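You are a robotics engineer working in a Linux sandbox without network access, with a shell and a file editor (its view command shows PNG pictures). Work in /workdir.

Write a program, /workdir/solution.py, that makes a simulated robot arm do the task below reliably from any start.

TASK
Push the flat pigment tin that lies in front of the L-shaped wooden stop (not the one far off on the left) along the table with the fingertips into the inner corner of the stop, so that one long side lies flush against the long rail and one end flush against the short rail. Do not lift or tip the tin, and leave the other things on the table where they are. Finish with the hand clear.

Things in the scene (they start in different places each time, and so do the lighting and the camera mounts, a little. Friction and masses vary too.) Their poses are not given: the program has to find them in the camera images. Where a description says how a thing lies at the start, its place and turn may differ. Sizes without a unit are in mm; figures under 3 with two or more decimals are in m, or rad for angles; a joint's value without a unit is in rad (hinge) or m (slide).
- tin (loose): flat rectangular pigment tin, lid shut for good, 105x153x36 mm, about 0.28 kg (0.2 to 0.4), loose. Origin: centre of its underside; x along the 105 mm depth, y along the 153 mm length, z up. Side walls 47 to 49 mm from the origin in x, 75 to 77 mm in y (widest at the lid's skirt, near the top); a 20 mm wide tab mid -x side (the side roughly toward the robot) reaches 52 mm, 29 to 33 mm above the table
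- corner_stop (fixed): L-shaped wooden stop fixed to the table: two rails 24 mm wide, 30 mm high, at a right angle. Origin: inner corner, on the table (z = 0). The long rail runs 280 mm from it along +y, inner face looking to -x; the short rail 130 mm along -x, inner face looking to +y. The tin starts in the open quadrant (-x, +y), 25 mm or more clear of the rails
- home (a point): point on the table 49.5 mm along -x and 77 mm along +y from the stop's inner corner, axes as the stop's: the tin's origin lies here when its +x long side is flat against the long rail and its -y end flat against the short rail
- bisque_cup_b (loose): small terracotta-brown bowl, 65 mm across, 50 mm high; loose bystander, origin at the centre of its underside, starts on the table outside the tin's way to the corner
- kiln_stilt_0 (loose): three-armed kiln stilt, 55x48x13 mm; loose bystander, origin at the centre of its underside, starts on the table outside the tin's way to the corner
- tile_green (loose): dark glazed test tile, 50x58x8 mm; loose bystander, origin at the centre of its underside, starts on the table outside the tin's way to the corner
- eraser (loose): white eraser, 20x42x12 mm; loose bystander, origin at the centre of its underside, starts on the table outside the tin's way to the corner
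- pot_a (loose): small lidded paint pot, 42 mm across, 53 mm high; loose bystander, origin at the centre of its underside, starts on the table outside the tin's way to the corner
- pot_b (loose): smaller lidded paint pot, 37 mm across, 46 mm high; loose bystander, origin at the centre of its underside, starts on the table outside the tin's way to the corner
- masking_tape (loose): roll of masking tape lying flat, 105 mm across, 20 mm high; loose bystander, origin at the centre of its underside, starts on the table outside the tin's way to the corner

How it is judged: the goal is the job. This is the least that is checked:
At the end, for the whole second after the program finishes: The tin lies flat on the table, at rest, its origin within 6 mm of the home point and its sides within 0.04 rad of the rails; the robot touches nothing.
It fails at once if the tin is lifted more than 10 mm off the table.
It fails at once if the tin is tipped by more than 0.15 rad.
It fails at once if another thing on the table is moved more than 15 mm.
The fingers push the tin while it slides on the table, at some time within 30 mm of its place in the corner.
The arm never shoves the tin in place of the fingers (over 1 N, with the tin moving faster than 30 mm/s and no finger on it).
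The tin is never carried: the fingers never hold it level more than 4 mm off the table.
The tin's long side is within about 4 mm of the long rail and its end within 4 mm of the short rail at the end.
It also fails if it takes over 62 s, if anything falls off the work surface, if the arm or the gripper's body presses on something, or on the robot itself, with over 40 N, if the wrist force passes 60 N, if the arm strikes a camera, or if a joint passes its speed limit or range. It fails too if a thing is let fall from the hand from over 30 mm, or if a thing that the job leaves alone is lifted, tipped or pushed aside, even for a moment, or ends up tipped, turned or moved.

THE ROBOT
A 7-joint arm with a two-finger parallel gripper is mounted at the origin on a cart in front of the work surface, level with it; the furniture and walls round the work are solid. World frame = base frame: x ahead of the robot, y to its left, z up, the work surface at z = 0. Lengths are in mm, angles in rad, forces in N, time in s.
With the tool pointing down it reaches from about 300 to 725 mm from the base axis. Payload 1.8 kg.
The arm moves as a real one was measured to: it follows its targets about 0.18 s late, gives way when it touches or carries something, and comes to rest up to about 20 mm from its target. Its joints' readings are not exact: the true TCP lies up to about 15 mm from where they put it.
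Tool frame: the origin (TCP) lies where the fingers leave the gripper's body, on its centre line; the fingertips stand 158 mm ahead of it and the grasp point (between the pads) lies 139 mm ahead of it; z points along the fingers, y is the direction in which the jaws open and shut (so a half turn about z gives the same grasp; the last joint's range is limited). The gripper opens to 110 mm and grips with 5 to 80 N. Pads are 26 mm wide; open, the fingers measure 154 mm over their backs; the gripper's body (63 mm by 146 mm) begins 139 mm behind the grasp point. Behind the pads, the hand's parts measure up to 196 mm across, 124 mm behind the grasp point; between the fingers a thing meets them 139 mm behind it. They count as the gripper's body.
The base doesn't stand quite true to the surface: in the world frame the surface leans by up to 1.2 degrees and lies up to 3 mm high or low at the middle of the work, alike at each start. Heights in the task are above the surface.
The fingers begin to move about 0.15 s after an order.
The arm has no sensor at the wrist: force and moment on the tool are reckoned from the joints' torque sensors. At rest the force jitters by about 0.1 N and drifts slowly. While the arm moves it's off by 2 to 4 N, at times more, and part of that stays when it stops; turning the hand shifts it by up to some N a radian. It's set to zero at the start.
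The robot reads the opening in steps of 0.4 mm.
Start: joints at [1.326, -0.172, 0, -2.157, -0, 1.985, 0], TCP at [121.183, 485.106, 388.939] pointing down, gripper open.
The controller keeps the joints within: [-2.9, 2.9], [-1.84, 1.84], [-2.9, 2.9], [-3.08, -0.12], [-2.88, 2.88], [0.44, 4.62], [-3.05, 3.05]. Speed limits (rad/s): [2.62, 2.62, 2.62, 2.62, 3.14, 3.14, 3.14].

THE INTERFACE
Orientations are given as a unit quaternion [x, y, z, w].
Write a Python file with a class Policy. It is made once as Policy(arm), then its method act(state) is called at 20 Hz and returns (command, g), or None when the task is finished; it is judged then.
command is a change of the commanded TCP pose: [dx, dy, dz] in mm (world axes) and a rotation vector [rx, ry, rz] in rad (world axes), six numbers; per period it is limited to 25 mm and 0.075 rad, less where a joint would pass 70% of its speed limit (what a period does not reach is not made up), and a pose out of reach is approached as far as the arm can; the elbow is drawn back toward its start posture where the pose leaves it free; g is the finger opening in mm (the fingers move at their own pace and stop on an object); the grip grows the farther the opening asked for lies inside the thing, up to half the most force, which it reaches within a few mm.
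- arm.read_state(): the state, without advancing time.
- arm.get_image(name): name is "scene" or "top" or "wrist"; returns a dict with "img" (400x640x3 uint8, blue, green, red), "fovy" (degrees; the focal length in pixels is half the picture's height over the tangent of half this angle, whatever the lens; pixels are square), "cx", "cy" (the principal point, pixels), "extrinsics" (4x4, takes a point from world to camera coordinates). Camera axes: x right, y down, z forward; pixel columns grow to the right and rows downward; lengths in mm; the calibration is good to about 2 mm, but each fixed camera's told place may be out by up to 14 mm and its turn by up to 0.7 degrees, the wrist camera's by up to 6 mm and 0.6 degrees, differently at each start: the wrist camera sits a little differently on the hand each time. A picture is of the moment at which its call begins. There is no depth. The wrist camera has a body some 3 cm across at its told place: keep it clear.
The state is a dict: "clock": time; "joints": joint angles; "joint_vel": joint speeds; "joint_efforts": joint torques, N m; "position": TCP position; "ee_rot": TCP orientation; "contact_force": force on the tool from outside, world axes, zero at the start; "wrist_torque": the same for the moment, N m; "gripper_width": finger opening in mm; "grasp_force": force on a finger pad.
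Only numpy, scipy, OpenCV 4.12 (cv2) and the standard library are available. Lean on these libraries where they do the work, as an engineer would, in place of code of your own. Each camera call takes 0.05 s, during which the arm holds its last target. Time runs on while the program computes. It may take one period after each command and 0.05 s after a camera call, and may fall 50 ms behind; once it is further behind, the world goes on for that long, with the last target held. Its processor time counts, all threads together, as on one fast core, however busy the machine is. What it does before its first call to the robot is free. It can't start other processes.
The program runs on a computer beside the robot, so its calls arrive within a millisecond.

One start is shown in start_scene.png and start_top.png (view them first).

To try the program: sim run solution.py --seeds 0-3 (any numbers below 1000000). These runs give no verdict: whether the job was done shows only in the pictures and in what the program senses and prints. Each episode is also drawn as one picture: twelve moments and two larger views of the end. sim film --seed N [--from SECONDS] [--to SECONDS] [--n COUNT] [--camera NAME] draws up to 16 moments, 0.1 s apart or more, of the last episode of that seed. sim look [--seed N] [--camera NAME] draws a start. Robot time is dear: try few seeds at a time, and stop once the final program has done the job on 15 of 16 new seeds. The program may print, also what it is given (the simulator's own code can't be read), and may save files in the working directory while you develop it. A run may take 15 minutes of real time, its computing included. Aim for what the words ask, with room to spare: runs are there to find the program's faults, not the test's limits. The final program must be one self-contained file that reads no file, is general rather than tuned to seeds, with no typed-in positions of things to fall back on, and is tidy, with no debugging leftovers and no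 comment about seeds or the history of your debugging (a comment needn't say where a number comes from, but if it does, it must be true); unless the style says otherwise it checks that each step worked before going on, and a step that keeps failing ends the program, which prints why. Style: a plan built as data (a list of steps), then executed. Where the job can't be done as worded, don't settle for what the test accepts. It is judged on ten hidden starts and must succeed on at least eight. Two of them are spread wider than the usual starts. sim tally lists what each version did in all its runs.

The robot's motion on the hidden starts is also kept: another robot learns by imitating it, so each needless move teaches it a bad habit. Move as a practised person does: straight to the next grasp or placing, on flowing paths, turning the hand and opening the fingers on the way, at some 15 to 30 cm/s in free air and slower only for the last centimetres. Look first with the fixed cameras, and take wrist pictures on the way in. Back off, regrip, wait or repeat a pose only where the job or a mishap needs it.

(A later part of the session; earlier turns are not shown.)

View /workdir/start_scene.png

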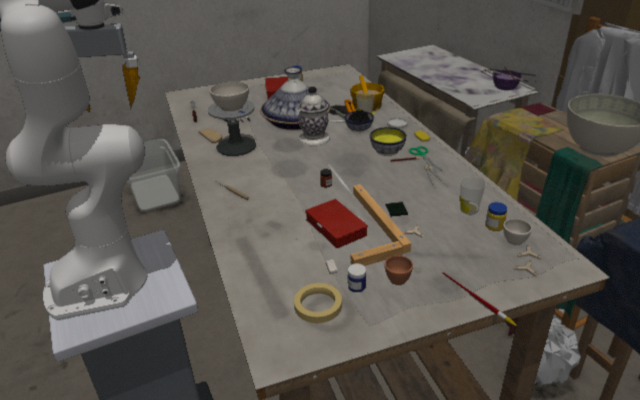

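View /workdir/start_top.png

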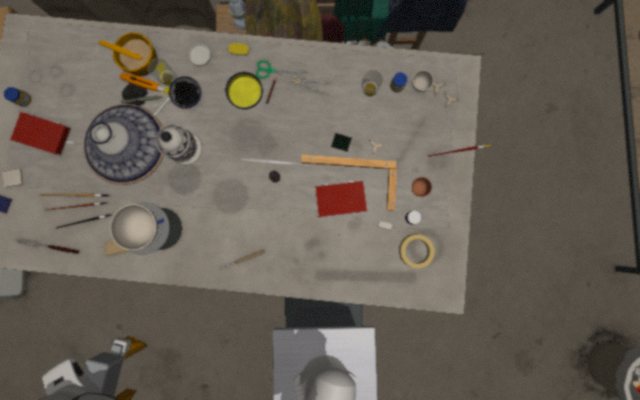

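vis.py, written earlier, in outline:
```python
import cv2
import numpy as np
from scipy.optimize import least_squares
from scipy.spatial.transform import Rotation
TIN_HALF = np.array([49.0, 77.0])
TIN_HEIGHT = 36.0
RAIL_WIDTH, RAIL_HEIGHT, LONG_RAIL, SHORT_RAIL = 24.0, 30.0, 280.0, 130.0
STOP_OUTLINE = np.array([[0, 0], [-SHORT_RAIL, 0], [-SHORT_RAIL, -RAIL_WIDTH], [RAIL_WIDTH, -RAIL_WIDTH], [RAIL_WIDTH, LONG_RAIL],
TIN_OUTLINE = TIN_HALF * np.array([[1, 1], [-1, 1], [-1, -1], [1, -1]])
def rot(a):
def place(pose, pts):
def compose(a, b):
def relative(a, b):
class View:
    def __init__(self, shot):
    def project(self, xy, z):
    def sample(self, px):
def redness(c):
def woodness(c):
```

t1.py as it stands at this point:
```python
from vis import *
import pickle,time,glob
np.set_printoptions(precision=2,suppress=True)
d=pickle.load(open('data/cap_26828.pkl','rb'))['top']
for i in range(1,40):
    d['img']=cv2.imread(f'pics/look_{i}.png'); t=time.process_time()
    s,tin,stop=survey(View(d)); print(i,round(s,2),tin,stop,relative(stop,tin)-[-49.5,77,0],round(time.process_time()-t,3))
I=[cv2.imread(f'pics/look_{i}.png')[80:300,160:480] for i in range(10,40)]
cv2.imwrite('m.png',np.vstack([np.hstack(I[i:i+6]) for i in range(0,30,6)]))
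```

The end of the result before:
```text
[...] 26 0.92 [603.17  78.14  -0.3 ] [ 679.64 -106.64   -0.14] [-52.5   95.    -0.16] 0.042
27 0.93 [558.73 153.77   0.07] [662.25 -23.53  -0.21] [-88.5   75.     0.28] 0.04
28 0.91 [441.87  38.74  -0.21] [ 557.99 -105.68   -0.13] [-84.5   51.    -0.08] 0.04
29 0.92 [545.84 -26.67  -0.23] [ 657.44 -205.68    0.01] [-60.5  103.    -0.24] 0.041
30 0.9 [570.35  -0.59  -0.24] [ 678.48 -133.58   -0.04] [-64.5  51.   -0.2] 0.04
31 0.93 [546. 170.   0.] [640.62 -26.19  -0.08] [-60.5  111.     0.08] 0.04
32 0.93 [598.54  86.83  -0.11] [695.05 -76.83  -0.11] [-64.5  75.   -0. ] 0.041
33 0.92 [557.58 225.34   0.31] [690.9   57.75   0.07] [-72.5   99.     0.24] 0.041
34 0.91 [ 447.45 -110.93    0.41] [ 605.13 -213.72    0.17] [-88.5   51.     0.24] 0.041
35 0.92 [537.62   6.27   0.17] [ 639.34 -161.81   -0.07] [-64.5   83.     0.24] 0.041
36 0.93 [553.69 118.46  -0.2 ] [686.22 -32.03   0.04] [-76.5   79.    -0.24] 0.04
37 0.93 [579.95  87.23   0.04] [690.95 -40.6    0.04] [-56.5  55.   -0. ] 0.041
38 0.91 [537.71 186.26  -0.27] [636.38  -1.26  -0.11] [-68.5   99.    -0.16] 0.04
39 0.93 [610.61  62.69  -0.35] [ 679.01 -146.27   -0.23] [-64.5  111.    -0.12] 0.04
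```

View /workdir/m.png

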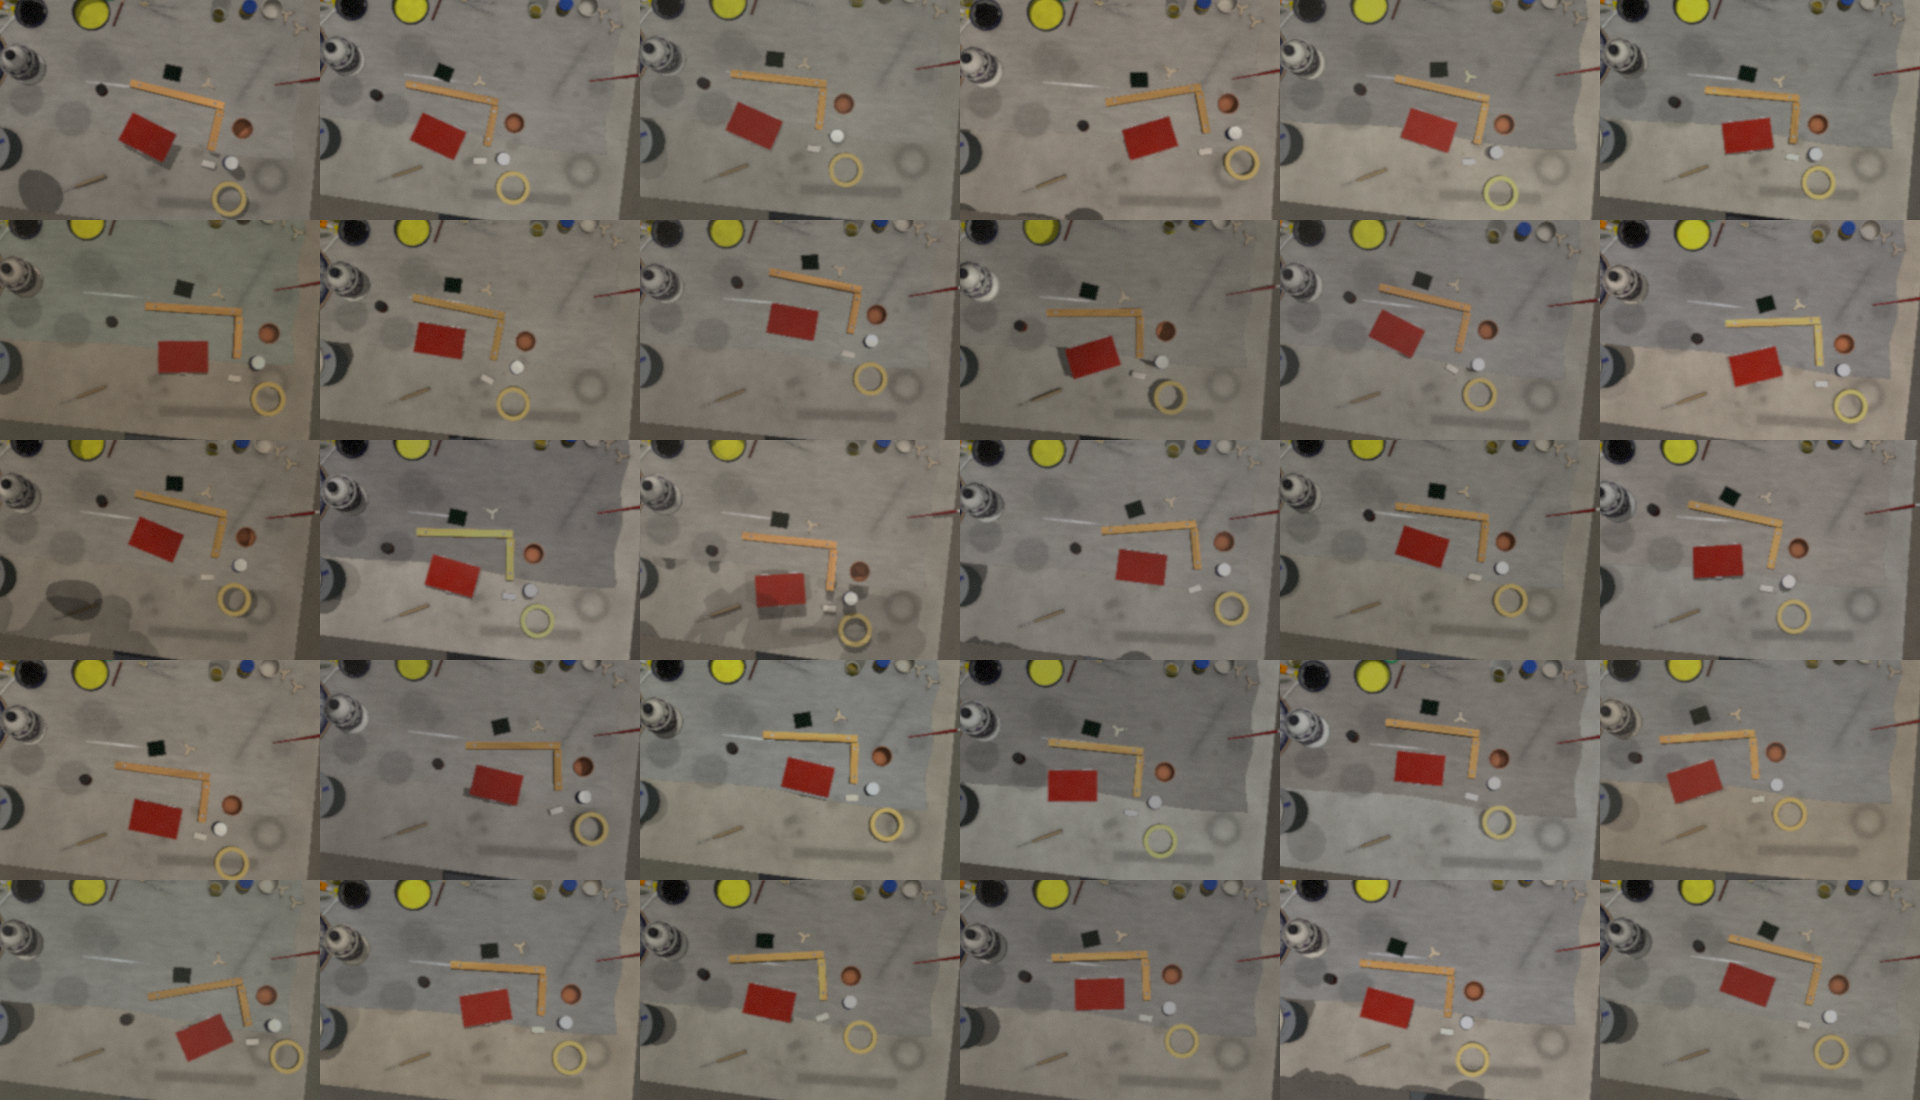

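```bash
cd /workdir; cp vis.py exp1.py; cat >> exp1.py <<'E'
import pickle
class Policy:
    def __init__(s, arm):
        s.arm=arm; s.g=s.run()
    def act(s, st):
        s.st=st
        return next(s.g,None)
    def run(s):
        top=s.arm.get_image('top')
        _,tin,stop=survey(View(top))
        h=compose(tin,np.array([-35,62,-np.pi/4]))
        p0=s.st['position'].copy(); R0=Rotation.from_quat(s.st['ee_rot']); y0=R0.as_euler('ZYX')[0]
        p1=np.append(h[:2],158+85)
        log=[];pics=[];last=0;N=50
        for i in range(1,N+25):
            u=min(1,i/N); u=u**3*(10-15*u+6*u*u)
            if i in (30,34,38,42,46,N+24):
                a=s.arm.read_state(); w=s.arm.get_image('wrist'); pics.append((a,w,s.arm.read_state()))
            log.append((s.st,p0+u*(p1-p0),y0+u*(h[2]-y0)))
            yield np.r_[(u-last)*(p1-p0),0,0,(u-last)*(h[2]-y0)],76
            last=u
        pickle.dump(dict(log=log,pics=pics,tin=tin,stop=stop,top=top,scene=s.arm.get_image('scene'),top2=s.arm.get_image('top')),open('data/exp1.pkl','wb'))
E
sim run exp1.py --seeds 0; cat > t2.py <<'E'
from vis import *
import pickle
np.set_printoptions(precision=3,suppress=True,linewidth=200)
d=pickle.load(open('data/exp1.pkl','rb'))
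for st,p,y in d['log'][::2]:
    print(round(st['clock'],2),p.round(1),(st['position']-p).round(1),(Rotation.from_quat(st['ee_rot'])*Rotation.from_euler('ZYX',[y,0,np.pi]).inv()).as_rotvec(),st['contact_force'].round(1),round(st['gripper_width'],1))
I=[]
for a,w,b in d['pics']:
    v=View(w); im=v.img.copy()
    print(a['clock'],b['clock'],Rotation.from_quat(a['ee_rot']).inv().apply(v.eye-a['position']))
    for o,p,z in((TIN_OUTLINE,d['tin'],36.),(STOP_OUTLINE,d['stop'],30.)):
        cv2.polylines(im,[v.project(place(p,o),z).astype(np.int32)],True,(0,255,0))
    I.append(im)
I+=[d['scene']['img'],d['top2']['img'],d['top']['img']]
cv2.imwrite('m.png',np.vstack([np.hstack(I[i:i+3]) for i in (0,3,6)]))
E
python3 t2.py
```

View /workdir/m.png

```text
seed 0: ran (5.45 s)
  peaks (forces smoothed over 0.04 s; joint_speed as a share of its limit): {'wrist_N': 2.16, 'joint_speed': 0.23}
seed 0 drawn, picture: /workdir/pics/film_3_0.png
1 run
0.0 [121.4 485.7 384.5] [-0.  0.  0.] [-0.008  0.002  0.   ] [0. 0. 0.] 110.4
0.15 [122.3 485.  384.2] [-0.9  0.7  0.3] [-0.008  0.002  0.004] [ 0.  -0.1  0. ] 110.4
0.25 [125.3 482.7 383.3] [-3.9  3.   1.2] [-0.008  0.002  0.019] [-0.  -0.2 -0.1] 101.3
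0.35 [131.5 478.  381.3] [-9.9  7.7  3.1] [-0.008  0.002  0.049] [-0.5 -0.3  0.1] 79.8
0.45 [141.4 470.4 378.3] [-18.2  14.6   5.9] [-0.009  0.003  0.092] [-1.2 -0.5 -0.2] 76.4
0.55 [155.5 459.7 373.9] [-27.2  23.    8.5] [-0.012  0.005  0.139] [-1.7  0.4 -0.4] 76.0
0.65 [173.9 445.7 368.3] [-36.2  32.   10.5] [-0.018  0.01   0.186] [-0.7  1.1  0.8] 76.0
0.75 [196.2 428.7 361.4] [-44.6  41.1  12.3] [-0.022  0.015  0.232] [-0.5  1.8 -1.1] 76.0
0.85 [222.3 408.8 353.4] [-52.1  49.4  14.3] [-0.022  0.02   0.275] [1.2 0.4 0.1] 76.0
0.95 [251.5 386.6 344.4] [-58.2  55.9  16.7] [-0.022  0.021  0.314] [ 0.6 -0.  -0.4] 76.0
1.05 [283.2 362.4 334.6] [-63.1  60.3  19.1] [-0.02   0.022  0.348] [ 2.  -0.1 -1.6] 76.0
1.15 [316.7 336.9 324.3] [-66.9  62.7  21.1] [-0.018  0.022  0.374] [ 3.1 -1.6 -0.9] 76.0
1.25 [351.  310.8 313.7] [-69.5  63.1  22.8] [-0.015  0.021  0.395] [ 3.9 -2.7  0.3] 76.0
1.35 [385.2 284.7 303.2] [-71.8  60.9  24.6] [-0.009  0.019  0.413] [ 4.2 -4.  -1.3] 76.0
1.45 [418.7 259.2 292.9] [-73.4  57.   26.7] [-0.001  0.017  0.425] [ 5.2 -5.  -1.3] 76.0
1.6 [450.4 235.1 283.1] [-59.1  37.7  21.9] [0.004 0.01  0.359] [ 7.8 -5.8 -1.9] 76.0
1.7 [479.6 212.8 274.1] [-64.8  36.   20.8] [-0.001  0.009  0.39 ] [ 4.3 -8.3 -0.9] 76.0
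1.85 [505.7 192.9 266.1] [-57.4  27.9  17.2] [-0.004  0.007  0.327] [ 6.4 -9.5 -0.9] 76.0
1.95 [528.  175.9 259.2] [-58.9  29.   17.4] [-0.006  0.008  0.338] [ 5.9 -7.6 -1.6] 76.0
2.1 [546.4 161.9 253.5] [-46.7  20.9  13.9] [-0.004  0.008  0.267] [  4.6 -10.7  -1.7] 76.0
2.2 [560.5 151.2 249.2] [-43.2  18.4  12.4] [-0.007  0.01   0.259] [ 4.  -9.7 -0.7] 76.0
2.35 [570.4 143.6 246.1] [-30.7  10.1   7.7] [-0.008  0.011  0.195] [  5.4 -13.2  -2.9] 76.0
2.45 [576.6 138.9 244.2] [-25.2   6.8   5.4] [-0.01   0.01   0.176] [  4.1 -11.6  -0.6] 76.0
2.6 [579.6 136.6 243.3] [-15.1   0.4   1.7] [-0.013  0.008  0.129] [  4.7 -12.4  -1.5] 76.0
2.7 [580.5 135.9 243. ] [-10.1  -2.8   0. ] [-0.015  0.007  0.111] [  3.4 -13.   -1.8] 76.0
2.8 [580.5 135.9 243. ] [-6.7 -4.5 -1.2] [-0.016  0.006  0.096] [  3.4 -13.   -1.2] 76.0
2.9 [580.5 135.9 243. ] [-4.9 -4.7 -1.7] [-0.015  0.005  0.088] [  3.6 -13.2  -0.8] 76.0
3.0 [580.5 135.9 243. ] [-4.4 -4.  -1.8] [-0.012  0.005  0.084] [  3.9 -12.6  -0.9] 76.0
3.1 [580.5 135.9 243. ] [-4.2 -3.1 -1.9] [-0.009  0.006  0.083] [  5.1 -12.4  -1.3] 76.0
3.2 [580.5 135.9 243. ] [-4.1 -2.5 -2.1] [-0.006  0.006  0.081] [  4.7 -13.3  -1.5] 76.0
3.3 [580.5 135.9 243. ] [-4.1 -2.1 -2.3] [-0.003  0.007  0.08 ] [  4.4 -13.2  -0.9] 76.0
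3.4 [580.5 135.9 243. ] [-4.  -1.9 -2.5] [-0.001  0.008  0.079] [  3.8 -13.4  -0.6] 76.0
3.5 [580.5 135.9 243. ] [-3.9 -1.8 -2.7] [0.002 0.008 0.078] [  3.  -12.7  -0.3] 76.0
3.6 [580.5 135.9 243. ] [-3.8 -1.5 -2.8] [0.004 0.009 0.077] [  2.8 -12.7  -0.9] 76.0
3.7 [580.5 135.9 243. ] [-3.7 -1.4 -3. ] [0.005 0.009 0.077] [  2.9 -12.8  -1.2] 76.0
3.8 [580.5 135.9 243. ] [-3.6 -1.3 -3.1] [0.005 0.01  0.077] [  2.9 -13.   -1.3] 76.0
3.9 [580.5 135.9 243. ] [-3.5 -1.3 -3.2] [0.005 0.01  0.077] [  3.  -13.2  -1.2] 76.0
1.5 1.55 [ 70.731 -20.328 -64.97 ]
1.75 1.8 [ 70.73  -20.328 -64.967]
2.0 2.05 [ 70.731 -20.329 -64.97 ]
2.25 2.3 [ 70.733 -20.325 -64.969]
2.5 2.55 [ 70.731 -20.328 -64.971]
3.95 4.0 [ 70.731 -20.328 -64.973]
```

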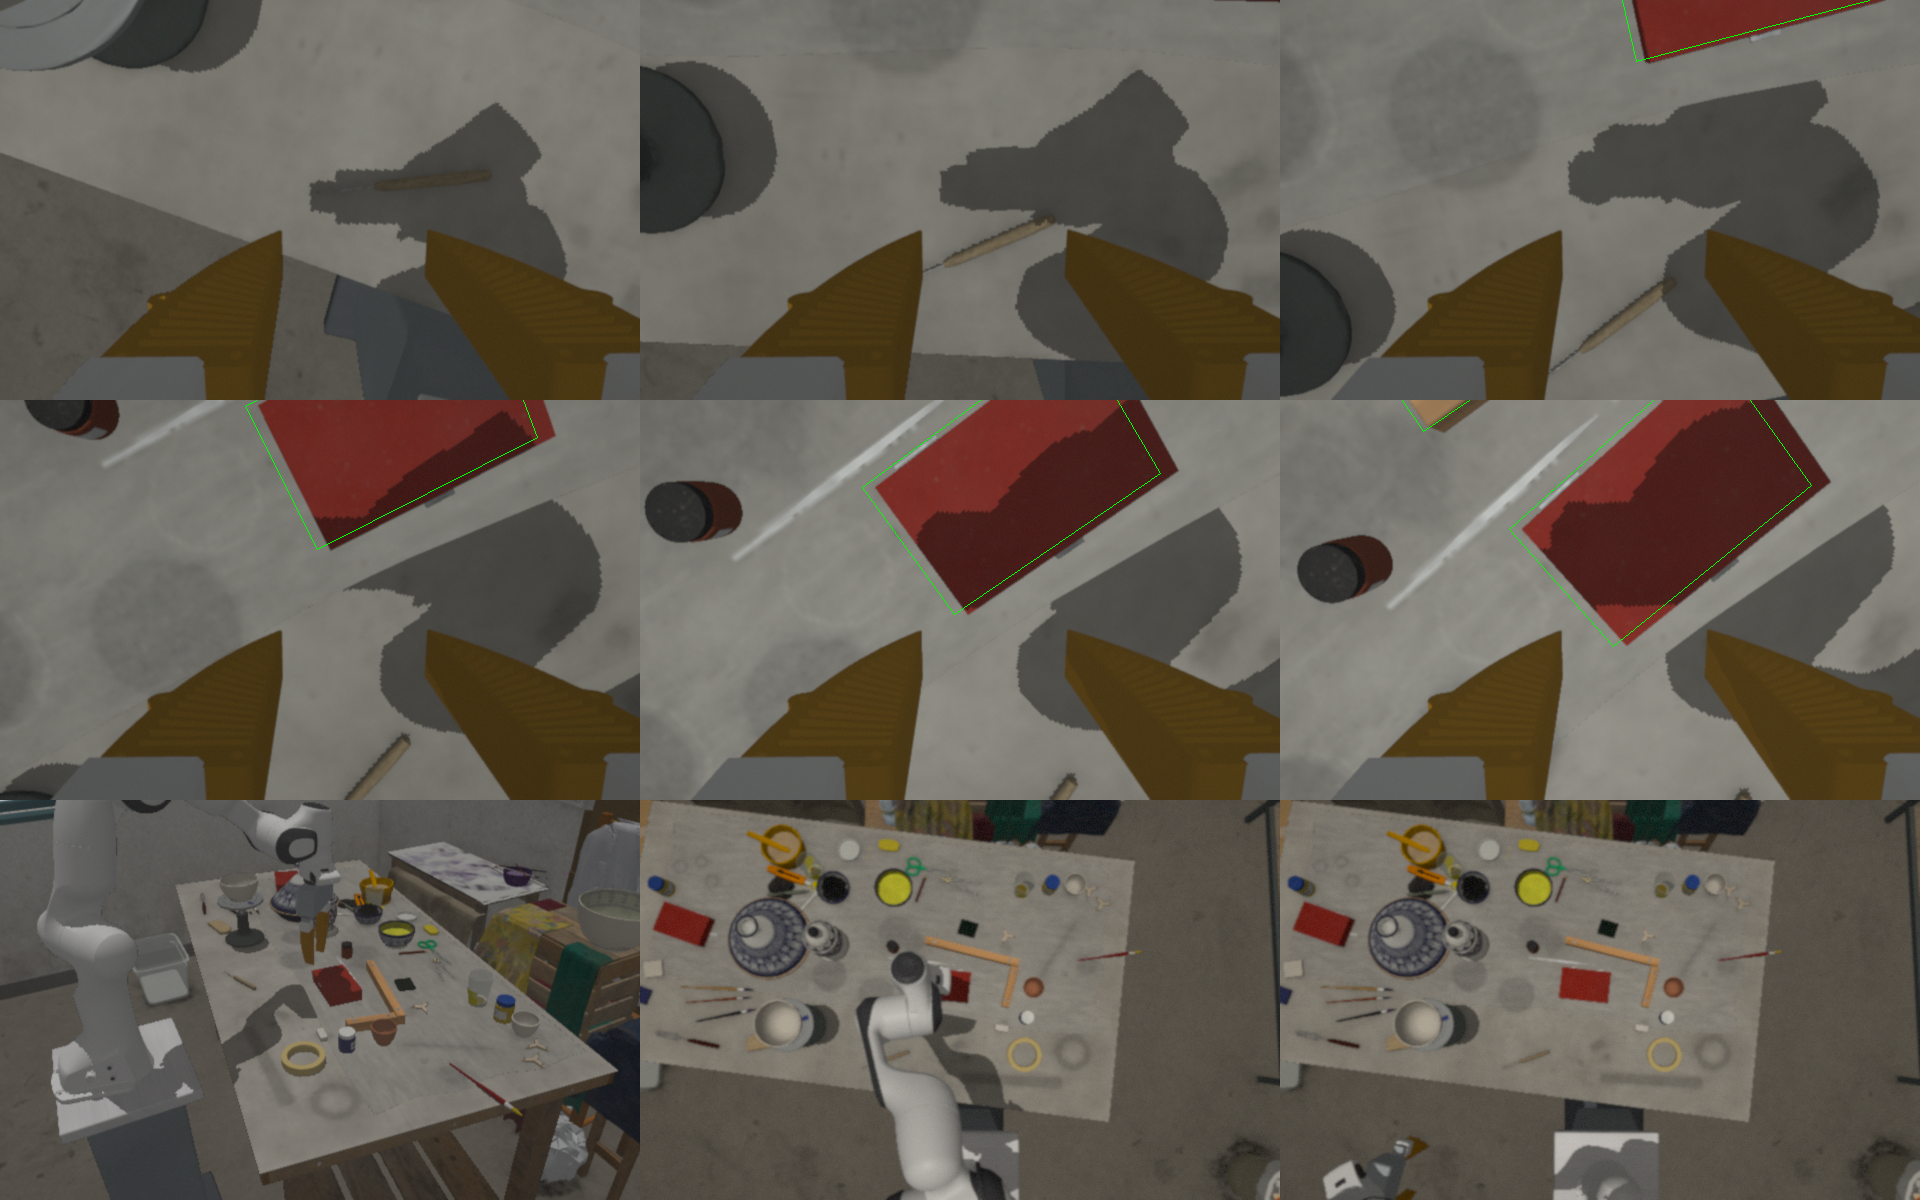

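```bash
cd /workdir; cat > solution.py <<'E'
"""Push the pigment tin into the inner corner of the L-shaped stop.

The open fingers straddle the tin's free corner, one on the long side and one on
the end, so that a single diagonal push both turns the tin and slides it home.
The top camera finds the tin and the stop; the wrist camera corrects the
approach, steers the push and measures the gaps to the rails.

A planar pose is [x, y, yaw]; a hand pose is [x, y, yaw, z] of the point midway
between the fingertips. Units: mm, rad, N, s.
"""
from collections import namedtuple

import cv2
import numpy as np
from scipy.ndimage import gaussian_filter1d
from scipy.optimize import least_squares
from scipy.spatial.transform import Rotation

cv2.setNumThreads(1)

# The things.
TIN_HALF = np.array([49.0, 76.5])
RAIL_WIDTH, LONG_RAIL, SHORT_RAIL = 24.0, 280.0, 130.0
HOME = np.array([-49.5, 77.0, 0.0])           # the tin's goal, in the stop's frame
WORK_AREA = np.array([[200.0, -550.0], [950.0, 600.0]])

# The hand.
FINGER_LENGTH = 158.0
TIP_HALF_WIDTH = 12.0
SIDE_CONTACT = np.array([-49.0, -17.0])       # on the tin, beyond its tab
END_CONTACT = np.array([8.0, 76.5])
OPENING = float(np.linalg.norm(END_CONTACT - SIDE_CONTACT))
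INWARD = np.array([1.0, -1.0])                # signs of the ways to the long and the short rail
STANDOFF = 16.0                               # fingers to tin, going down or up
PUSH_HEIGHT, HOVER_HEIGHT, CLEAR_HEIGHT = 15.0, 85.0, 110.0

# Motion; speeds are means over a stroke.
LAG = 0.2
TRAVEL_SPEED, PUSH_SPEED, SEAT_SPEED, TURN_SPEED = 200.0, 55.0, 20.0, 0.9
SEAT_RUN = 4.0                                # the last bit before each rail, done by feel
HOLD_FORCE, DRIVE_FORCE, BLOCKED_FORCE, LANDING_FORCE = 5.0, 14.0, 22.0, 8.0

# What counts as flush: (gap, angle) while pressing, and after letting go.
SEATED, ACCEPTED = (1.2, 0.012), (2.0, 0.02)
MAX_FAILURES = 3
TIME_LIMIT = 55.0


# ---------------------------------------------------------------- geometry

def rot(angle):
    c, s = np.cos(angle), np.sin(angle)
    return np.array([[c, -s], [s, c]])


def place(pose, points):
    """Points given in the frame of `pose`, in the world."""
    return points @ rot(pose[2]).T + pose[:2]


def compose(a, b):
    """Pose b, given in the frame of a, in the world."""
    return np.append(place(a, b[:2]), a[2] + b[2])


def relative(a, b):
    """World pose b in the frame of a."""
    return np.append((b[:2] - a[:2]) @ rot(a[2]), b[2] - a[2])


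def straddle(clearance):
    """Hand pose, in the tin's frame, with each finger `clearance` off its wall."""
    span = END_CONTACT - SIDE_CONTACT
    yaw = -np.arctan2(span[0], span[1])
    middle = (END_CONTACT + SIDE_CONTACT) / 2 - TIP_HALF_WIDTH * rot(yaw)[:, 0]
    return np.append(middle - clearance * INWARD, yaw)


# ------------------------------------------------------------------ vision

def redness(bgr):
    return bgr @ np.float32([1, -2, 1]) / (bgr.sum(-1) + 15)


def woodness(bgr):
    return bgr @ np.float32([-2, 1, 1]) / (bgr.sum(-1) + 15)


# An upright prism: anticlockwise outline, height, how far its foot is set in, colour cue.
Shape = namedtuple("Shape", "outline height undercut colour")
TIN = Shape(TIN_HALF * [[1, 1], [-1, 1], [-1, -1], [1, -1]], 35.0, 2.0, redness)
STOP = Shape(np.array([[0, 0], [-SHORT_RAIL, 0], [-SHORT_RAIL, -RAIL_WIDTH],
                       [RAIL_WIDTH, -RAIL_WIDTH], [RAIL_WIDTH, LONG_RAIL], [0, LONG_RAIL]]),
             30.0, 0.0, woodness)


class View:
    """A picture with its camera model."""

    def __init__(self, shot):
        self.img = shot["img"].astype(np.float32)
        self.focal = len(self.img) / 2 / np.tan(np.radians(shot["fovy"]) / 2)
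        self.centre = np.array([shot["cx"], shot["cy"]])
        extrinsics = np.asarray(shot["extrinsics"])
        self.axes = extrinsics[:3, :3]
        self.eye = -self.axes.T @ extrinsics[:3, 3]
        self.usable = np.ones(self.img.shape[:2], np.uint8)

    def project(self, xy, z):
        z = np.broadcast_to(z, xy.shape[:-1])[..., None]
        p = (np.concatenate([xy, z], -1) - self.eye) @ self.axes.T
        return (self.focal * p[..., :2] / np.maximum(p[..., 2:], 1) + self.centre).astype(np.float32)

    def on_plane(self, pixels, z):
        rays = np.c_[(pixels - self.centre) / self.focal, np.ones(len(pixels))] @ self.axes
        return self.eye[:2] + rays[:, :2] * ((z - self.eye[2]) / rays[:, 2])[:, None]

    def colours(self, pixels):
        return cv2.remap(self.img, pixels, None, cv2.INTER_LINEAR)

    def hide(self, shape, pose, table):
        """Leave the pixels that a convex thing covers out of later fits."""
        corners = place(pose, shape.outline)
        pixels = np.vstack([self.project(corners, table + z) for z in (0.0, shape.height)])
        cv2.fillConvexPoly(self.usable, cv2.convexHull(pixels.round().astype(np.int32)), 0)


def survey(view):
    """Rough poses (tin, stop): the tin-sized red rectangle with an L of wood before it."""
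    cell = 4.0

    def grid(low, high):
        return np.dstack(np.meshgrid(*(np.arange(a, b, cell) for a, b in zip(low, high))))

    plan = view.colours(view.project(grid(*WORK_AREA), STOP.height))
    kernel = np.ones((5, 5), np.uint8)
    red = cv2.morphologyEx(np.uint8(redness(plan) > 0.13), cv2.MORPH_OPEN, kernel)
    wood = woodness(plan)
    wood[cv2.dilate(red, kernel) > 0] = np.median(wood)

    origin = STOP.outline.min(0) - 20
    template = np.zeros(grid(origin, STOP.outline.max(0) + 22).shape[:2], np.float32)
    cv2.fillPoly(template, [np.round((STOP.outline - origin) / cell).astype(np.int32)], 1.0)
    around = grid((-200, -460), (400, 340))

    best, best_score = None, 0.55
    for contour in cv2.findContours(red, cv2.RETR_EXTERNAL, cv2.CHAIN_APPROX_NONE)[0]:
        middle, size, degrees = cv2.minAreaRect(contour)
        if size[0] > size[1]:
            size, degrees = size[::-1], degrees + 90
        if np.abs(cell * np.array(size) - 2 * TIN_HALF).max() > 30:
            continue
        xy, yaw = WORK_AREA[0] + cell * np.array(middle), np.radians((degrees + 90) % 180 - 90)
        for angle in yaw + np.linspace(-0.8, 0.8, 41):
            frame = np.append(xy, angle)
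            cells = np.float32((place(frame, around) - WORK_AREA[0]) / cell)
            patch = cv2.remap(wood, cells, None, cv2.INTER_LINEAR, borderMode=cv2.BORDER_REFLECT)
            _, score, _, (col, row) = cv2.minMaxLoc(
                cv2.matchTemplate(patch, template, cv2.TM_CCOEFF_NORMED))
            if score > best_score:
                stop = np.append(place(frame, around[row, col] - origin), angle)
                best, best_score = (np.append(xy, yaw), stop), score
    return best


def silhouette(shape, eye):
    """Points, outward normals and heights along a shape's outline as seen from `eye`."""
    points, normals, heights = [], [], []
    for a, b in zip(shape.outline, np.roll(shape.outline, -1, 0)):
        length = np.linalg.norm(b - a)
        along = (b - a) / length
        normal = np.array([along[1], -along[0]])
        wall_shows = (eye[:2] - a) @ normal * shape.height > shape.undercut * (eye[2] - shape.height)
        for s in np.arange(6, length - 5, 4.0):
            points.append(a + s * along - wall_shows * shape.undercut * normal)
            normals.append(normal)
            heights.append(0.0 if wall_shows else shape.height)
    return np.array(points), np.array(normals), np.array(heights)


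def find_edges(view, shape, pose, table, reach):
    """Silhouette points with a colour edge within `reach` of them, and the edges' pixels."""
    eye = np.append((view.eye[:2] - pose[:2]) @ rot(pose[2]), view.eye[2] - table)
    points, normals, heights = silhouette(shape, eye)
    step, blur = eye[2] / view.focal / 4, 4
    count = int(reach / step) + 2 * blur
    across = points[:, None] + step * np.arange(-count, count + 1)[:, None] * normals[:, None]
    pixels = view.project(place(pose, across), table + heights[:, None])
    cue = shape.colour(view.colours(pixels))
    cue[cv2.remap(view.usable, pixels, None, cv2.INTER_NEAREST) == 0] = np.nan
    slope = gaussian_filter1d(cue, blur, order=1, truncate=2, mode="constant", cval=np.nan)
    drop = np.nan_to_num(-blur * slope)
    found = drop.max(1) > 0.015
    edges = pixels[np.arange(len(points)), drop.argmax(1)]
    return points[found], normals[found], heights[found], edges[found]


def fit(view, shape, pose, table, reach, free_table=False):
    """Refine a pose, and if asked the table's height, on the shape's edges.

    Returns (pose, table), or None unless edges of both directions agree with it.
    """
    prior = np.append(pose, table)
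    spread = np.array([20.0, 20.0, 0.2, 8.0 if free_table else 0.01])
    tolerance = max(1.0, 0.7 * view.eye[2] / view.focal)

    def misfit(x, points, normals, heights, pixels):
        seen = (view.on_plane(pixels, x[3] + heights) - x[:2]) @ rot(x[2])
        return ((seen - points) * normals).sum(1) / tolerance

    x = prior
    for search, loss in ((reach, "soft_l1"), (6.0, "cauchy")):
        edges = find_edges(view, shape, x[:3], x[3], search)
        if len(edges[0]) < 12:
            return None
        x = least_squares(lambda v: np.append(misfit(v, *edges), (v - prior) / spread),
                          x, x_scale=spread, loss=loss, ftol=1e-4, max_nfev=20).x
    agreeing = edges[1][np.abs(misfit(x, *edges)) < 1.5]
    return (x[:3], x[3]) if np.abs(agreeing).sum(0).min() >= 6 else None


# ------------------------------------------------------------------ motion

def hand_pose(state):
    axes = Rotation.from_quat(state["ee_rot"]).as_matrix()
    x, y, z = state["position"] + FINGER_LENGTH * axes[:, 2]
    return np.array([x, y, np.arctan2(axes[1, 0], axes[0, 0]), z])


class Path:
    """The hand's path as a sum of smooth, overlapping strokes, and its tracking."""

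    TRIM_GAIN = np.array([1.5, 1.5, 3.0, 2.0])
    TRIM_LIMIT = np.array([25.0, 25.0, 0.2, 25.0])
    STEP_LIMIT = (24.0, 0.074)

    def __init__(self, pose, now):
        self.now = now
        self.goal = pose.copy()
        self.sent = pose.copy()
        self.trim = np.zeros(4)
        self.strokes = []
        self.pressing = False        # while set, the arm is left to give way sideways

    def add(self, change, duration, delay=0.0):
        change = np.asarray(change, float)
        self.strokes.append((self.now + delay, duration, change))
        self.goal += change

    def slide_to(self, pose, duration, delay=0.0):
        self.add(np.append(pose - self.goal[:3], 0), duration, delay)

    def height_to(self, z, duration, delay=0.0):
        self.add([0, 0, 0, z - self.goal[3]], duration, delay)

    def at(self, time):
        pose = self.goal.copy()
        for start, duration, change in self.strokes:
            pose -= change * (1 + np.cos(np.pi * np.clip((time - start) / duration, 0, 1))) / 2
        return pose

    def halt(self):
        self.goal, self.strokes = self.at(self.now), []

    def command(self, measured):
        """The next change of target; an integral trim takes out sag and joint friction."""
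        self.strokes = [s for s in self.strokes if s[0] + s[1] > self.now - 2 * LAG]
        expected = np.mean([self.at(self.now - k * LAG) for k in (0.4, 1.0, 1.6)], 0)
        error = expected - measured
        if self.pressing:
            error[:2] = 0
        self.trim = np.clip(self.trim + 0.05 * self.TRIM_GAIN * error, -self.TRIM_LIMIT, self.TRIM_LIMIT)
        step = self.at(self.now) + self.trim - self.sent
        step /= max(1, np.linalg.norm(step[[0, 1, 3]]) / self.STEP_LIMIT[0], abs(step[2]) / self.STEP_LIMIT[1])
        self.sent += step
        return np.array([step[0], step[1], step[3], 0, 0, step[2]])


# -------------------------------------------------------------------- plan

class StepFailed(Exception):
    pass


# `run` is a generator that yields once a period and raises StepFailed if its check fails;
# the plan then goes on, after `recover` if there is one, from the step named `retry_from`.
Step = namedtuple("Step", "name run recover retry_from")


class Policy:
    def __init__(self, arm):
        self.arm = arm
        self.state = self.path = None
        self.tin = self.stop = None
        self.table = 0.0
        self.force_zero = np.zeros(3)
        self.program = self.execute([
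            Step("locate", self.locate, None, "locate"),
            Step("reach", self.reach, None, "reach"),
            Step("lower", self.lower, self.rise, "reach"),
            Step("push", self.push, self.withdraw, "reach"),
            Step("seat", self.seat, self.withdraw, "reach"),
            Step("withdraw", self.withdraw, None, "withdraw"),
            Step("inspect", self.inspect, None, "reach"),
        ])

    def act(self, state):
        if self.path is None:
            self.path = Path(hand_pose(state), state["clock"])
        self.sense(state)
        try:
            next(self.program)
        except StopIteration:
            return None
        return self.path.command(self.hand), OPENING

    def execute(self, plan):
        names = [step.name for step in plan]
        failures = dict.fromkeys(names, 0)
        index = 0
        while index < len(plan):
            step = plan[index]
            try:
                yield from step.run()
                index += 1
            except StepFailed as why:
                print(f"{step.name} failed: {why}")
                failures[step.name] += 1
                if step.recover:
                    self.path.halt()
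                    yield from step.recover()
                if failures[step.name] >= MAX_FAILURES or self.now > TIME_LIMIT:
                    print(f"giving up at '{step.name}' after {failures[step.name]} tries: {why}")
                    return
                index = names.index(step.retry_from)

    # Sensing.

    def sense(self, state):
        self.state = state
        self.path.now = state["clock"]

    @property
    def now(self):
        return self.state["clock"]

    @property
    def hand(self):
        return hand_pose(self.state)

    @property
    def force(self):
        return self.state["contact_force"] - self.force_zero

    def zero_force(self):
        self.force_zero = np.array(self.state["contact_force"])

    def offsets(self):
        """The tin's gaps to the long and the short rail, and its angle to them."""
        off = relative(self.stop, self.tin) - HOME
        return -INWARD * off[:2], off[2]

    def flush(self, limits):
        gaps, angle = self.offsets()
        return gaps.max() < limits[0] and abs(angle) < limits[1]

    def describe(self):
        gaps, angle = self.offsets()
        return f"gaps {gaps[0]:.1f} mm (long rail) and {gaps[1]:.1f} mm (short rail), angle {angle:.3f} rad"

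    def wrist_view(self):
        """A wrist picture, less the rows that the fingers cover, and the hand's pose in it."""
        hand = hand_pose(self.arm.read_state())
        view = View(self.arm.get_image("wrist"))
        self.sense(self.arm.read_state())
        finger_row = view.project(place(hand, np.array([TIP_HALF_WIDTH + 9, 0])), hand[3])[1]
        view.usable[int(finger_row):] = 0
        return view, hand

    def look_at_resting_tin(self):
        """Register tin, stop and table to the hand, by the tin; True if it was seen."""
        view, _ = self.wrist_view()
        found = fit(view, TIN, self.tin, self.table, 45.0, free_table=True)
        if found:
            self.stop = compose(found[0], relative(self.tin, self.stop))
            self.tin, self.table = found
        return bool(found)

    def look_at_gaps(self, grip=None):
        """Update the tin (last seen at `grip` in the hand's frame) and, if in view, the stop.

        Returns the tin's pose in the hand's frame and whether the stop was seen.
        """
        view, hand = self.wrist_view()
        found = fit(view, TIN, self.tin if grip is None else compose(hand, grip), self.table, 25.0)
        if not found:
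            raise StepFailed("lost sight of the tin")
        self.tin = found[0]
        view.hide(TIN, self.tin, self.table)
        found = fit(view, STOP, self.stop, self.table, 12.0)
        if found:
            self.stop = found[0]
        return relative(hand, self.tin), bool(found)

    def until(self, time, guard=None):
        while self.now < time - 0.01:
            yield
            if guard:
                guard()

    def check_not_landed(self):
        if self.force[2] > LANDING_FORCE:
            raise StepFailed("a finger came down on something")

    def check_not_blocked(self):
        if np.linalg.norm(self.force) > BLOCKED_FORCE:
            raise StepFailed("the tin is blocked, with " + self.describe())

    # Steps.

    def locate(self):
        """Find the tin and the stop from above."""
        view = View(self.arm.get_image("top"))
        rough = survey(view)
        if rough is None:
            raise StepFailed("no red tin in front of an L-shaped stop in the top picture")
        tin, stop = (fit(view, shape, pose, 0.0, 14.0) for shape, pose in zip((TIN, STOP), rough))
        if not (tin and stop):
            raise StepFailed("the outlines of the tin and the stop do not fit the top picture")
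        self.tin, self.stop = tin[0], stop[0]
        yield

    def reach(self):
        """Travel to above the tin's free corner, taking a wrist picture on the way in."""
        target = compose(self.tin, straddle(STANDOFF))
        way = target - self.path.goal[:3]
        duration = max(0.7, np.linalg.norm(way[:2]) / TRAVEL_SPEED, abs(way[2]) / TURN_SPEED)
        self.path.slide_to(target, duration)
        self.path.height_to(self.table + HOVER_HEIGHT, duration)
        arrival = self.now + duration
        for lead in (0.4, 0.1, -0.3):
            yield from self.until(arrival - lead)
            if self.look_at_resting_tin():
                return
        raise StepFailed("the wrist camera does not see the tin")

    def lower(self):
        """Bring the fingertips down on either side of the corner."""
        start, duration = self.now, 1.2
        self.path.slide_to(compose(self.tin, straddle(STANDOFF)), 0.6)
        self.path.height_to(self.table + PUSH_HEIGHT, duration)
        yield from self.until(start + 0.4)
        self.look_at_resting_tin()
        self.path.slide_to(compose(self.tin, straddle(STANDOFF)), 0.4)
        self.path.height_to(self.table + PUSH_HEIGHT, 0.6)
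        self.zero_force()
        yield from self.until(start + duration - 0.15, self.check_not_landed)
        while self.hand[3] > self.table + TIN.height - 8:
            if self.now > start + duration + 1.0:
                raise StepFailed("the fingertips did not get down beside the tin")
            yield from self.until(self.now + 0.05, self.check_not_landed)

    def push(self):
        """Close in on the tin and slide it to the rails, squaring it up on the way."""
        near_home = HOME - np.append(SEAT_RUN * INWARD, 0)
        self.grip = relative(straddle(0), np.zeros(3))
        way = compose(compose(self.stop, near_home), straddle(0)) - self.path.goal[:3]
        start, duration = self.now, max(1.2, np.linalg.norm(way[:2]) / PUSH_SPEED)
        # The first stroke closes in evenly, so that both fingers meet the tin together.
        self.path.slide_to(compose(self.tin, straddle(0)), 0.7)
        way = compose(compose(self.stop, near_home), straddle(0)) - self.path.goal[:3]
        self.path.add([way[0], way[1], 0, 0], duration - 0.25, 0.25)
        self.path.add([0, 0, way[2], 0], 0.6 * (duration - 0.4), 0.4)
        for share in (0.55, 0.78):
            yield from self.until(start + share * duration, self.check_not_blocked)
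            self.grip, _ = self.look_at_gaps(self.grip)
            on_tin = relative(self.grip, np.zeros(3))
            if np.linalg.norm((on_tin - straddle(0))[:2]) > 30:
                raise StepFailed("the tin slipped off the fingers")
            self.path.slide_to(compose(compose(self.stop, near_home), on_tin), max(0.5, start + 0.9 * duration - self.now))
        yield from self.until(start + duration - 0.2, self.check_not_blocked)

    def seat(self):
        """Press gently toward both rails, harder toward one at which a gap still shows."""
        self.path.pressing = True
        deadline = self.now + 5.0
        while self.now < deadline:
            self.grip, stop_seen = self.look_at_gaps(self.grip)
            gaps, angle = self.offsets()
            pressure = -INWARD * (self.force[:2] @ rot(self.stop[2]))
            if stop_seen and self.flush(SEATED) and pressure.sum() > HOLD_FORCE:
                return
            wanted = np.where(gaps > SEATED[0], DRIVE_FORCE, HOLD_FORCE)
            self.path.add([0, 0, self.stop[2] - self.grip[2] - self.path.goal[2], 0], 0.3)
            for _ in range(7):
                pressure = -INWARD * (self.force[:2] @ rot(self.stop[2]))
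                speed = SEAT_SPEED * np.clip((wanted - pressure) / HOLD_FORCE, -1, 1)
                self.path.add(np.append(0.05 * rot(self.stop[2]) @ (INWARD * speed), [0, 0]), 0.15)
                yield
                self.check_not_blocked()
        raise StepFailed("the tin does not seat: " + self.describe())

    def rise(self, delay=0.0):
        self.path.height_to(self.table + CLEAR_HEIGHT, 0.8, delay)
        yield from self.until(self.now + delay + 0.8 + LAG)

    def withdraw(self):
        """Ease off the tin, then lift the hand clear."""
        back = self.hand[:2] - STANDOFF * rot(self.tin[2]) @ INWARD
        self.path.slide_to(np.append(back, self.path.goal[2]), 0.7)
        yield from self.rise(0.35)
        self.path.pressing = False

    def inspect(self):
        """Check that the hand is clear and that the tin stayed flush."""
        _, stop_seen = self.look_at_gaps()
        if not stop_seen:
            raise StepFailed("the wrist camera does not see the stop")
        if not self.flush(ACCEPTED):
            raise StepFailed("the tin is not flush: " + self.describe())
        print("tin is home: " + self.describe())
        yield
E
cat > dbg_tail.py <<'E'

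import pickle
_P=Policy
class _Arm:
    def __init__(s,a): s.a=a; s.pics=[]
    def read_state(s): return s.a.read_state()
    def get_image(s,n):
        t=s.a.read_state()['clock']; d=s.a.get_image(n); s.pics.append(dict(n=n,t=t,shot=d)); return d
class Policy(_P):
    def __init__(s,arm):
        super().__init__(_Arm(arm)); s.log=[]
    def act(s,st):
        r=super().act(st)
        for p in s.arm.pics:
            if 'tin' not in p: p.update(tin=s.tin,stop=s.stop,table=s.table)
        g=s.program.gi_yieldfrom
        s.log.append(dict(st=st,ref=s.path.at(st['clock']-LAG),trim=s.path.trim.copy(),f=st['contact_force']-s.force_zero,step=g.__name__ if g else '',cmd=r))
        if r is None:
            key=int(abs(s.arm.pics[0]['shot']['extrinsics'][0][3])*1000)
            pickle.dump(dict(log=s.log,pics=s.arm.pics,scene=s.arm.a.get_image('scene')),open(f'data/run_{key}.pkl','wb')); print('key',key)
        return r
E
cat > show.py <<'E'
from solution import *
import pickle,sys
np.set_printoptions(precision=3,suppress=True,linewidth=200)
d=pickle.load(open(f'data/run_{sys.argv[1]}.pkl','rb'))
F=lambda v:'%6.1f %6.1f %6.3f %6.1f'%tuple(v)
for l in d['log'][::int(sys.argv[2]) if len(sys.argv)>2 else 3]:
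    st=l['st'];h=hand_pose(st)
    print('%5.2f %-8s'%(st['clock'],l['step']),F(h),'| err',F(h-l['ref']),'| trim',F(l['trim']),'| f',l['f'].round(1),Rotation.from_quat(st['ee_rot']).as_matrix()[:2,2])
I=[]
for p in d['pics']:
    v=View(p['shot']); im=p['shot']['img'].copy()
    print(p['n'],round(p['t'],2),p['tin'],p['stop'],round(p['table'],1),relative(p['stop'],p['tin'])-HOME)
    for sh,po in((TIN,p['tin']),(STOP,p['stop'])):
        cv2.polylines(im,[(16*v.project(place(po,sh.outline),p['table']+sh.height)).astype(np.int32)],True,(0,255,0),1,cv2.LINE_AA,4)
    cv2.putText(im,'%.2f'%p['t'],(5,20),0,.6,(255,255,255))
    I.append(im)
I=I[:7]+I[7:][-4:]+[d['scene']['img']]
while len(I)%3: I.append(I[0]*0)
cv2.imwrite('m.png',np.vstack([np.hstack(I[i:i+3]) for i in range(0,len(I),3)]))
E
cat > t3.py <<'E'
from solution import *
import pickle,time
np.set_printoptions(precision=3,suppress=True,linewidth=200)
d=pickle.load(open('data/exp1.pkl','rb'))
v=View(d['top']); r=survey(v); print(r); tin=fit(v,TIN,r[0],0,14)[0]; print(tin,fit(v,STOP,r[1],0,14))
for a,w,b in d['pics']:
    t=time.process_time();v=View(w); v.usable[220:]=0; print(fit(v,TIN,tin,0,45,True),time.process_time()-t)
s=d['top']
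for i in range(1,40):
    s['img']=cv2.imread(f'pics/look_{i}.png'); v=View(s); r=survey(v); tin=fit(v,TIN,r[0],0,14)[0]; st=fit(v,STOP,r[1],0,14)[0]
    g=np.dstack(np.meshgrid(np.arange(-200,30,2.),np.arange(280,420,2.)))
    c=cv2.GaussianBlur(v.colours(v.project(place(st,g),40.)).max(-1),(0,0),5); k=np.unravel_index(c.argmin(),c.shape)
    print(i,tin-r[0],st-r[1],'pot',g[k],relative(tin,np.append(place(st,g[k]),0))[:2].round())
E
python3 t3.py
```

```text
(array([608.488,  70.39 ,  -0.111]), array([ 665.288, -136.321,   -0.271]))
[610.986  71.777  -0.109] (array([ 672.193, -138.066,   -0.253]), np.float64(-3.2832104223384467e-05))
None 0.0074834270000000425
None 0.006612987000000015
(array([605.127,  62.303,  -0.108]), np.float64(0.2284002262965306)) 0.012586933000000133
(array([605.099,  63.829,  -0.108]), np.float64(8.09836951138992)) 0.013339929000000028
(array([604.208,  63.784,  -0.101]), np.float64(5.642614394730193)) 0.01306028299999995
(array([603.778,  63.643,  -0.1  ]), np.float64(5.333196336203635)) 0.012534170999999983
1 [ 0.556  1.336 -0.038] [ 3.105 -0.882 -0.   ] pot [-54. 350.] [  9. 188.]
2 [ 1.669 -3.304 -0.008] [ 3.611 -3.321  0.002] pot [-56. 368.] [ 37. 228.]
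3 [-0.042 -0.098 -0.022] [ 1.968 -3.653 -0.009] pot [-48. 364.] [ 28. 221.]
4 [ 2.324  0.875 -0.033] [ 1.871  0.382 -0.005] pot [-34. 346.] [ 40. 217.]
5 [-0.208 -2.478 -0.013] [ 5.172 -2.005  0.013] pot [-52. 358.] [ 32. 198.]
6 [-0.141 -0.635  0.047] [ 2.782 -3.827 -0.02 ] pot [-42. 370.] [128. 165.]
7 [-0.916 -0.736 -0.027] [4.05  0.553 0.003] pot [-42. 362.] [ 45. 217.]
8 [-1.83  -1.976  0.003] [ 2.628 -0.894  0.003] pot [-32. 358.] [125. 149.]
9 [-3.711  2.912  0.04 ] [ 4.647 -0.556 -0.002] pot [-46. 366.] [125. 207.]
10 [-0.829 -0.561 -0.017] [ 5.851 -2.86   0.016] pot [-34. 360.] [ 65. 193.]
11 [-5.117 -2.429 -0.005] [ 0.862  0.479 -0.015] pot [-44. 350.] [ 39. 227.]
12 [-1.261  0.027 -0.009] [ 1.079 -3.461 -0.025] pot [-32. 358.] [ 57. 196.]
13 [1.615 0.81  0.003] [ 2.204 -1.736 -0.006] pot [-50. 362.] [ 94. 186.]
14 [-0.324  0.329 -0.003] [ 2.096 -4.125 -0.022] pot [-50. 376.] [ 50. 241.]
15 [-0.124 -2.227 -0.029] [ 2.552 -4.205 -0.018] pot [-38. 362.] [124. 215.]
16 [-0.308  1.221 -0.006] [ 3.379 -1.457  0.01 ] pot [-48. 382.] [106. 220.]
17 [-4.613 -3.84  -0.004] [ 1.806 -1.994 -0.001] pot [-38. 358.] [ 77. 199.]
18 [ 3.838  2.535 -0.001] [-0.202 -2.597 -0.026] pot [-46. 364.] [ 86. 187.]
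19 [ 0.032 -0.586 -0.031] [ 2.259 -3.425 -0.012] pot [-34. 356.] [150. 190.]
20 [-1.073  1.971 -0.012] [ 2.035 -1.057 -0.015] pot [-44. 352.] [ 36. 177.]
21 [ 0.536 -1.946 -0.034] [ 5.133 -1.678  0.01 ] pot [-34. 364.] [117. 163.]
22 [-2.61   4.22  -0.027] [ 0.176 -4.393 -0.013] pot [-40. 368.] [ 48. 197.]
23 [ 0.044  0.117 -0.004] [4.148 0.514 0.013] pot [-46. 364.] [ 25. 212.]
24 [-0.714  0.429 -0.017] [-0.128 -2.11  -0.013] pot [-48. 360.] [130. 202.]
25 [ 1.37  -2.343 -0.01 ] [ 5.59  -3.559 -0.004] pot [-40. 362.] [ 28. 211.]
26 [-2.568  4.81  -0.001] [-0.162 -4.729 -0.024] pot [-32. 350.] [ 46. 182.]
27 [-1.305 -1.073 -0.016] [ 4.826 -1.163 -0.008] pot [-34. 378.] [168. 190.]
28 [ 2.85   1.676 -0.015] [ 2.314 -2.064 -0.019] pot [-48. 360.] [ 71. 233.]
29 [-1.34   3.272 -0.007] [ 2.881 -3.592 -0.013] pot [-50. 362.] [ 24. 187.]
30 [-2.778  3.505  0.006] [ 2.304 -3.769 -0.001] pot [-40. 368.] [ 33. 244.]
31 [-1.148 -0.603 -0.029] [ 1.122 -4.087 -0.024] pot [-52. 358.] [ 78. 164.]
32 [ 2.388  2.082 -0.009] [ 2.797 -2.054 -0.023] pot [-50. 368.] [ 72. 214.]
33 [-0.332 -0.692 -0.005] [ 5.174 -0.738  0.   ] pot [-178.  418.] [  7. 247.]
34 [ 0.605  0.468 -0.007] [ 2.142 -3.102 -0.011] pot [-46. 356.] [146. 196.]
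35 [-1.226  1.169  0.01 ] [ 2.914 -2.499 -0.006] pot [-52. 356.] [107. 174.]
36 [-3.575 -2.143  0.   ] [ 3.453 -1.637 -0.017] pot [-38. 352.] [ 43. 217.]
37 [-0.231 -1.074  0.016] [ 1.866 -0.106 -0.008] pot [-48. 360.] [ 58. 227.]
38 [-2.727  1.591 -0.006] [3.528 0.089 0.001] pot [-50. 356.] [ 43. 189.]
39 [ 0.16  -0.411 -0.02 ] [ 0.191 -2.373 -0.021] pot [-42. 362.] [ 55. 182.]
```

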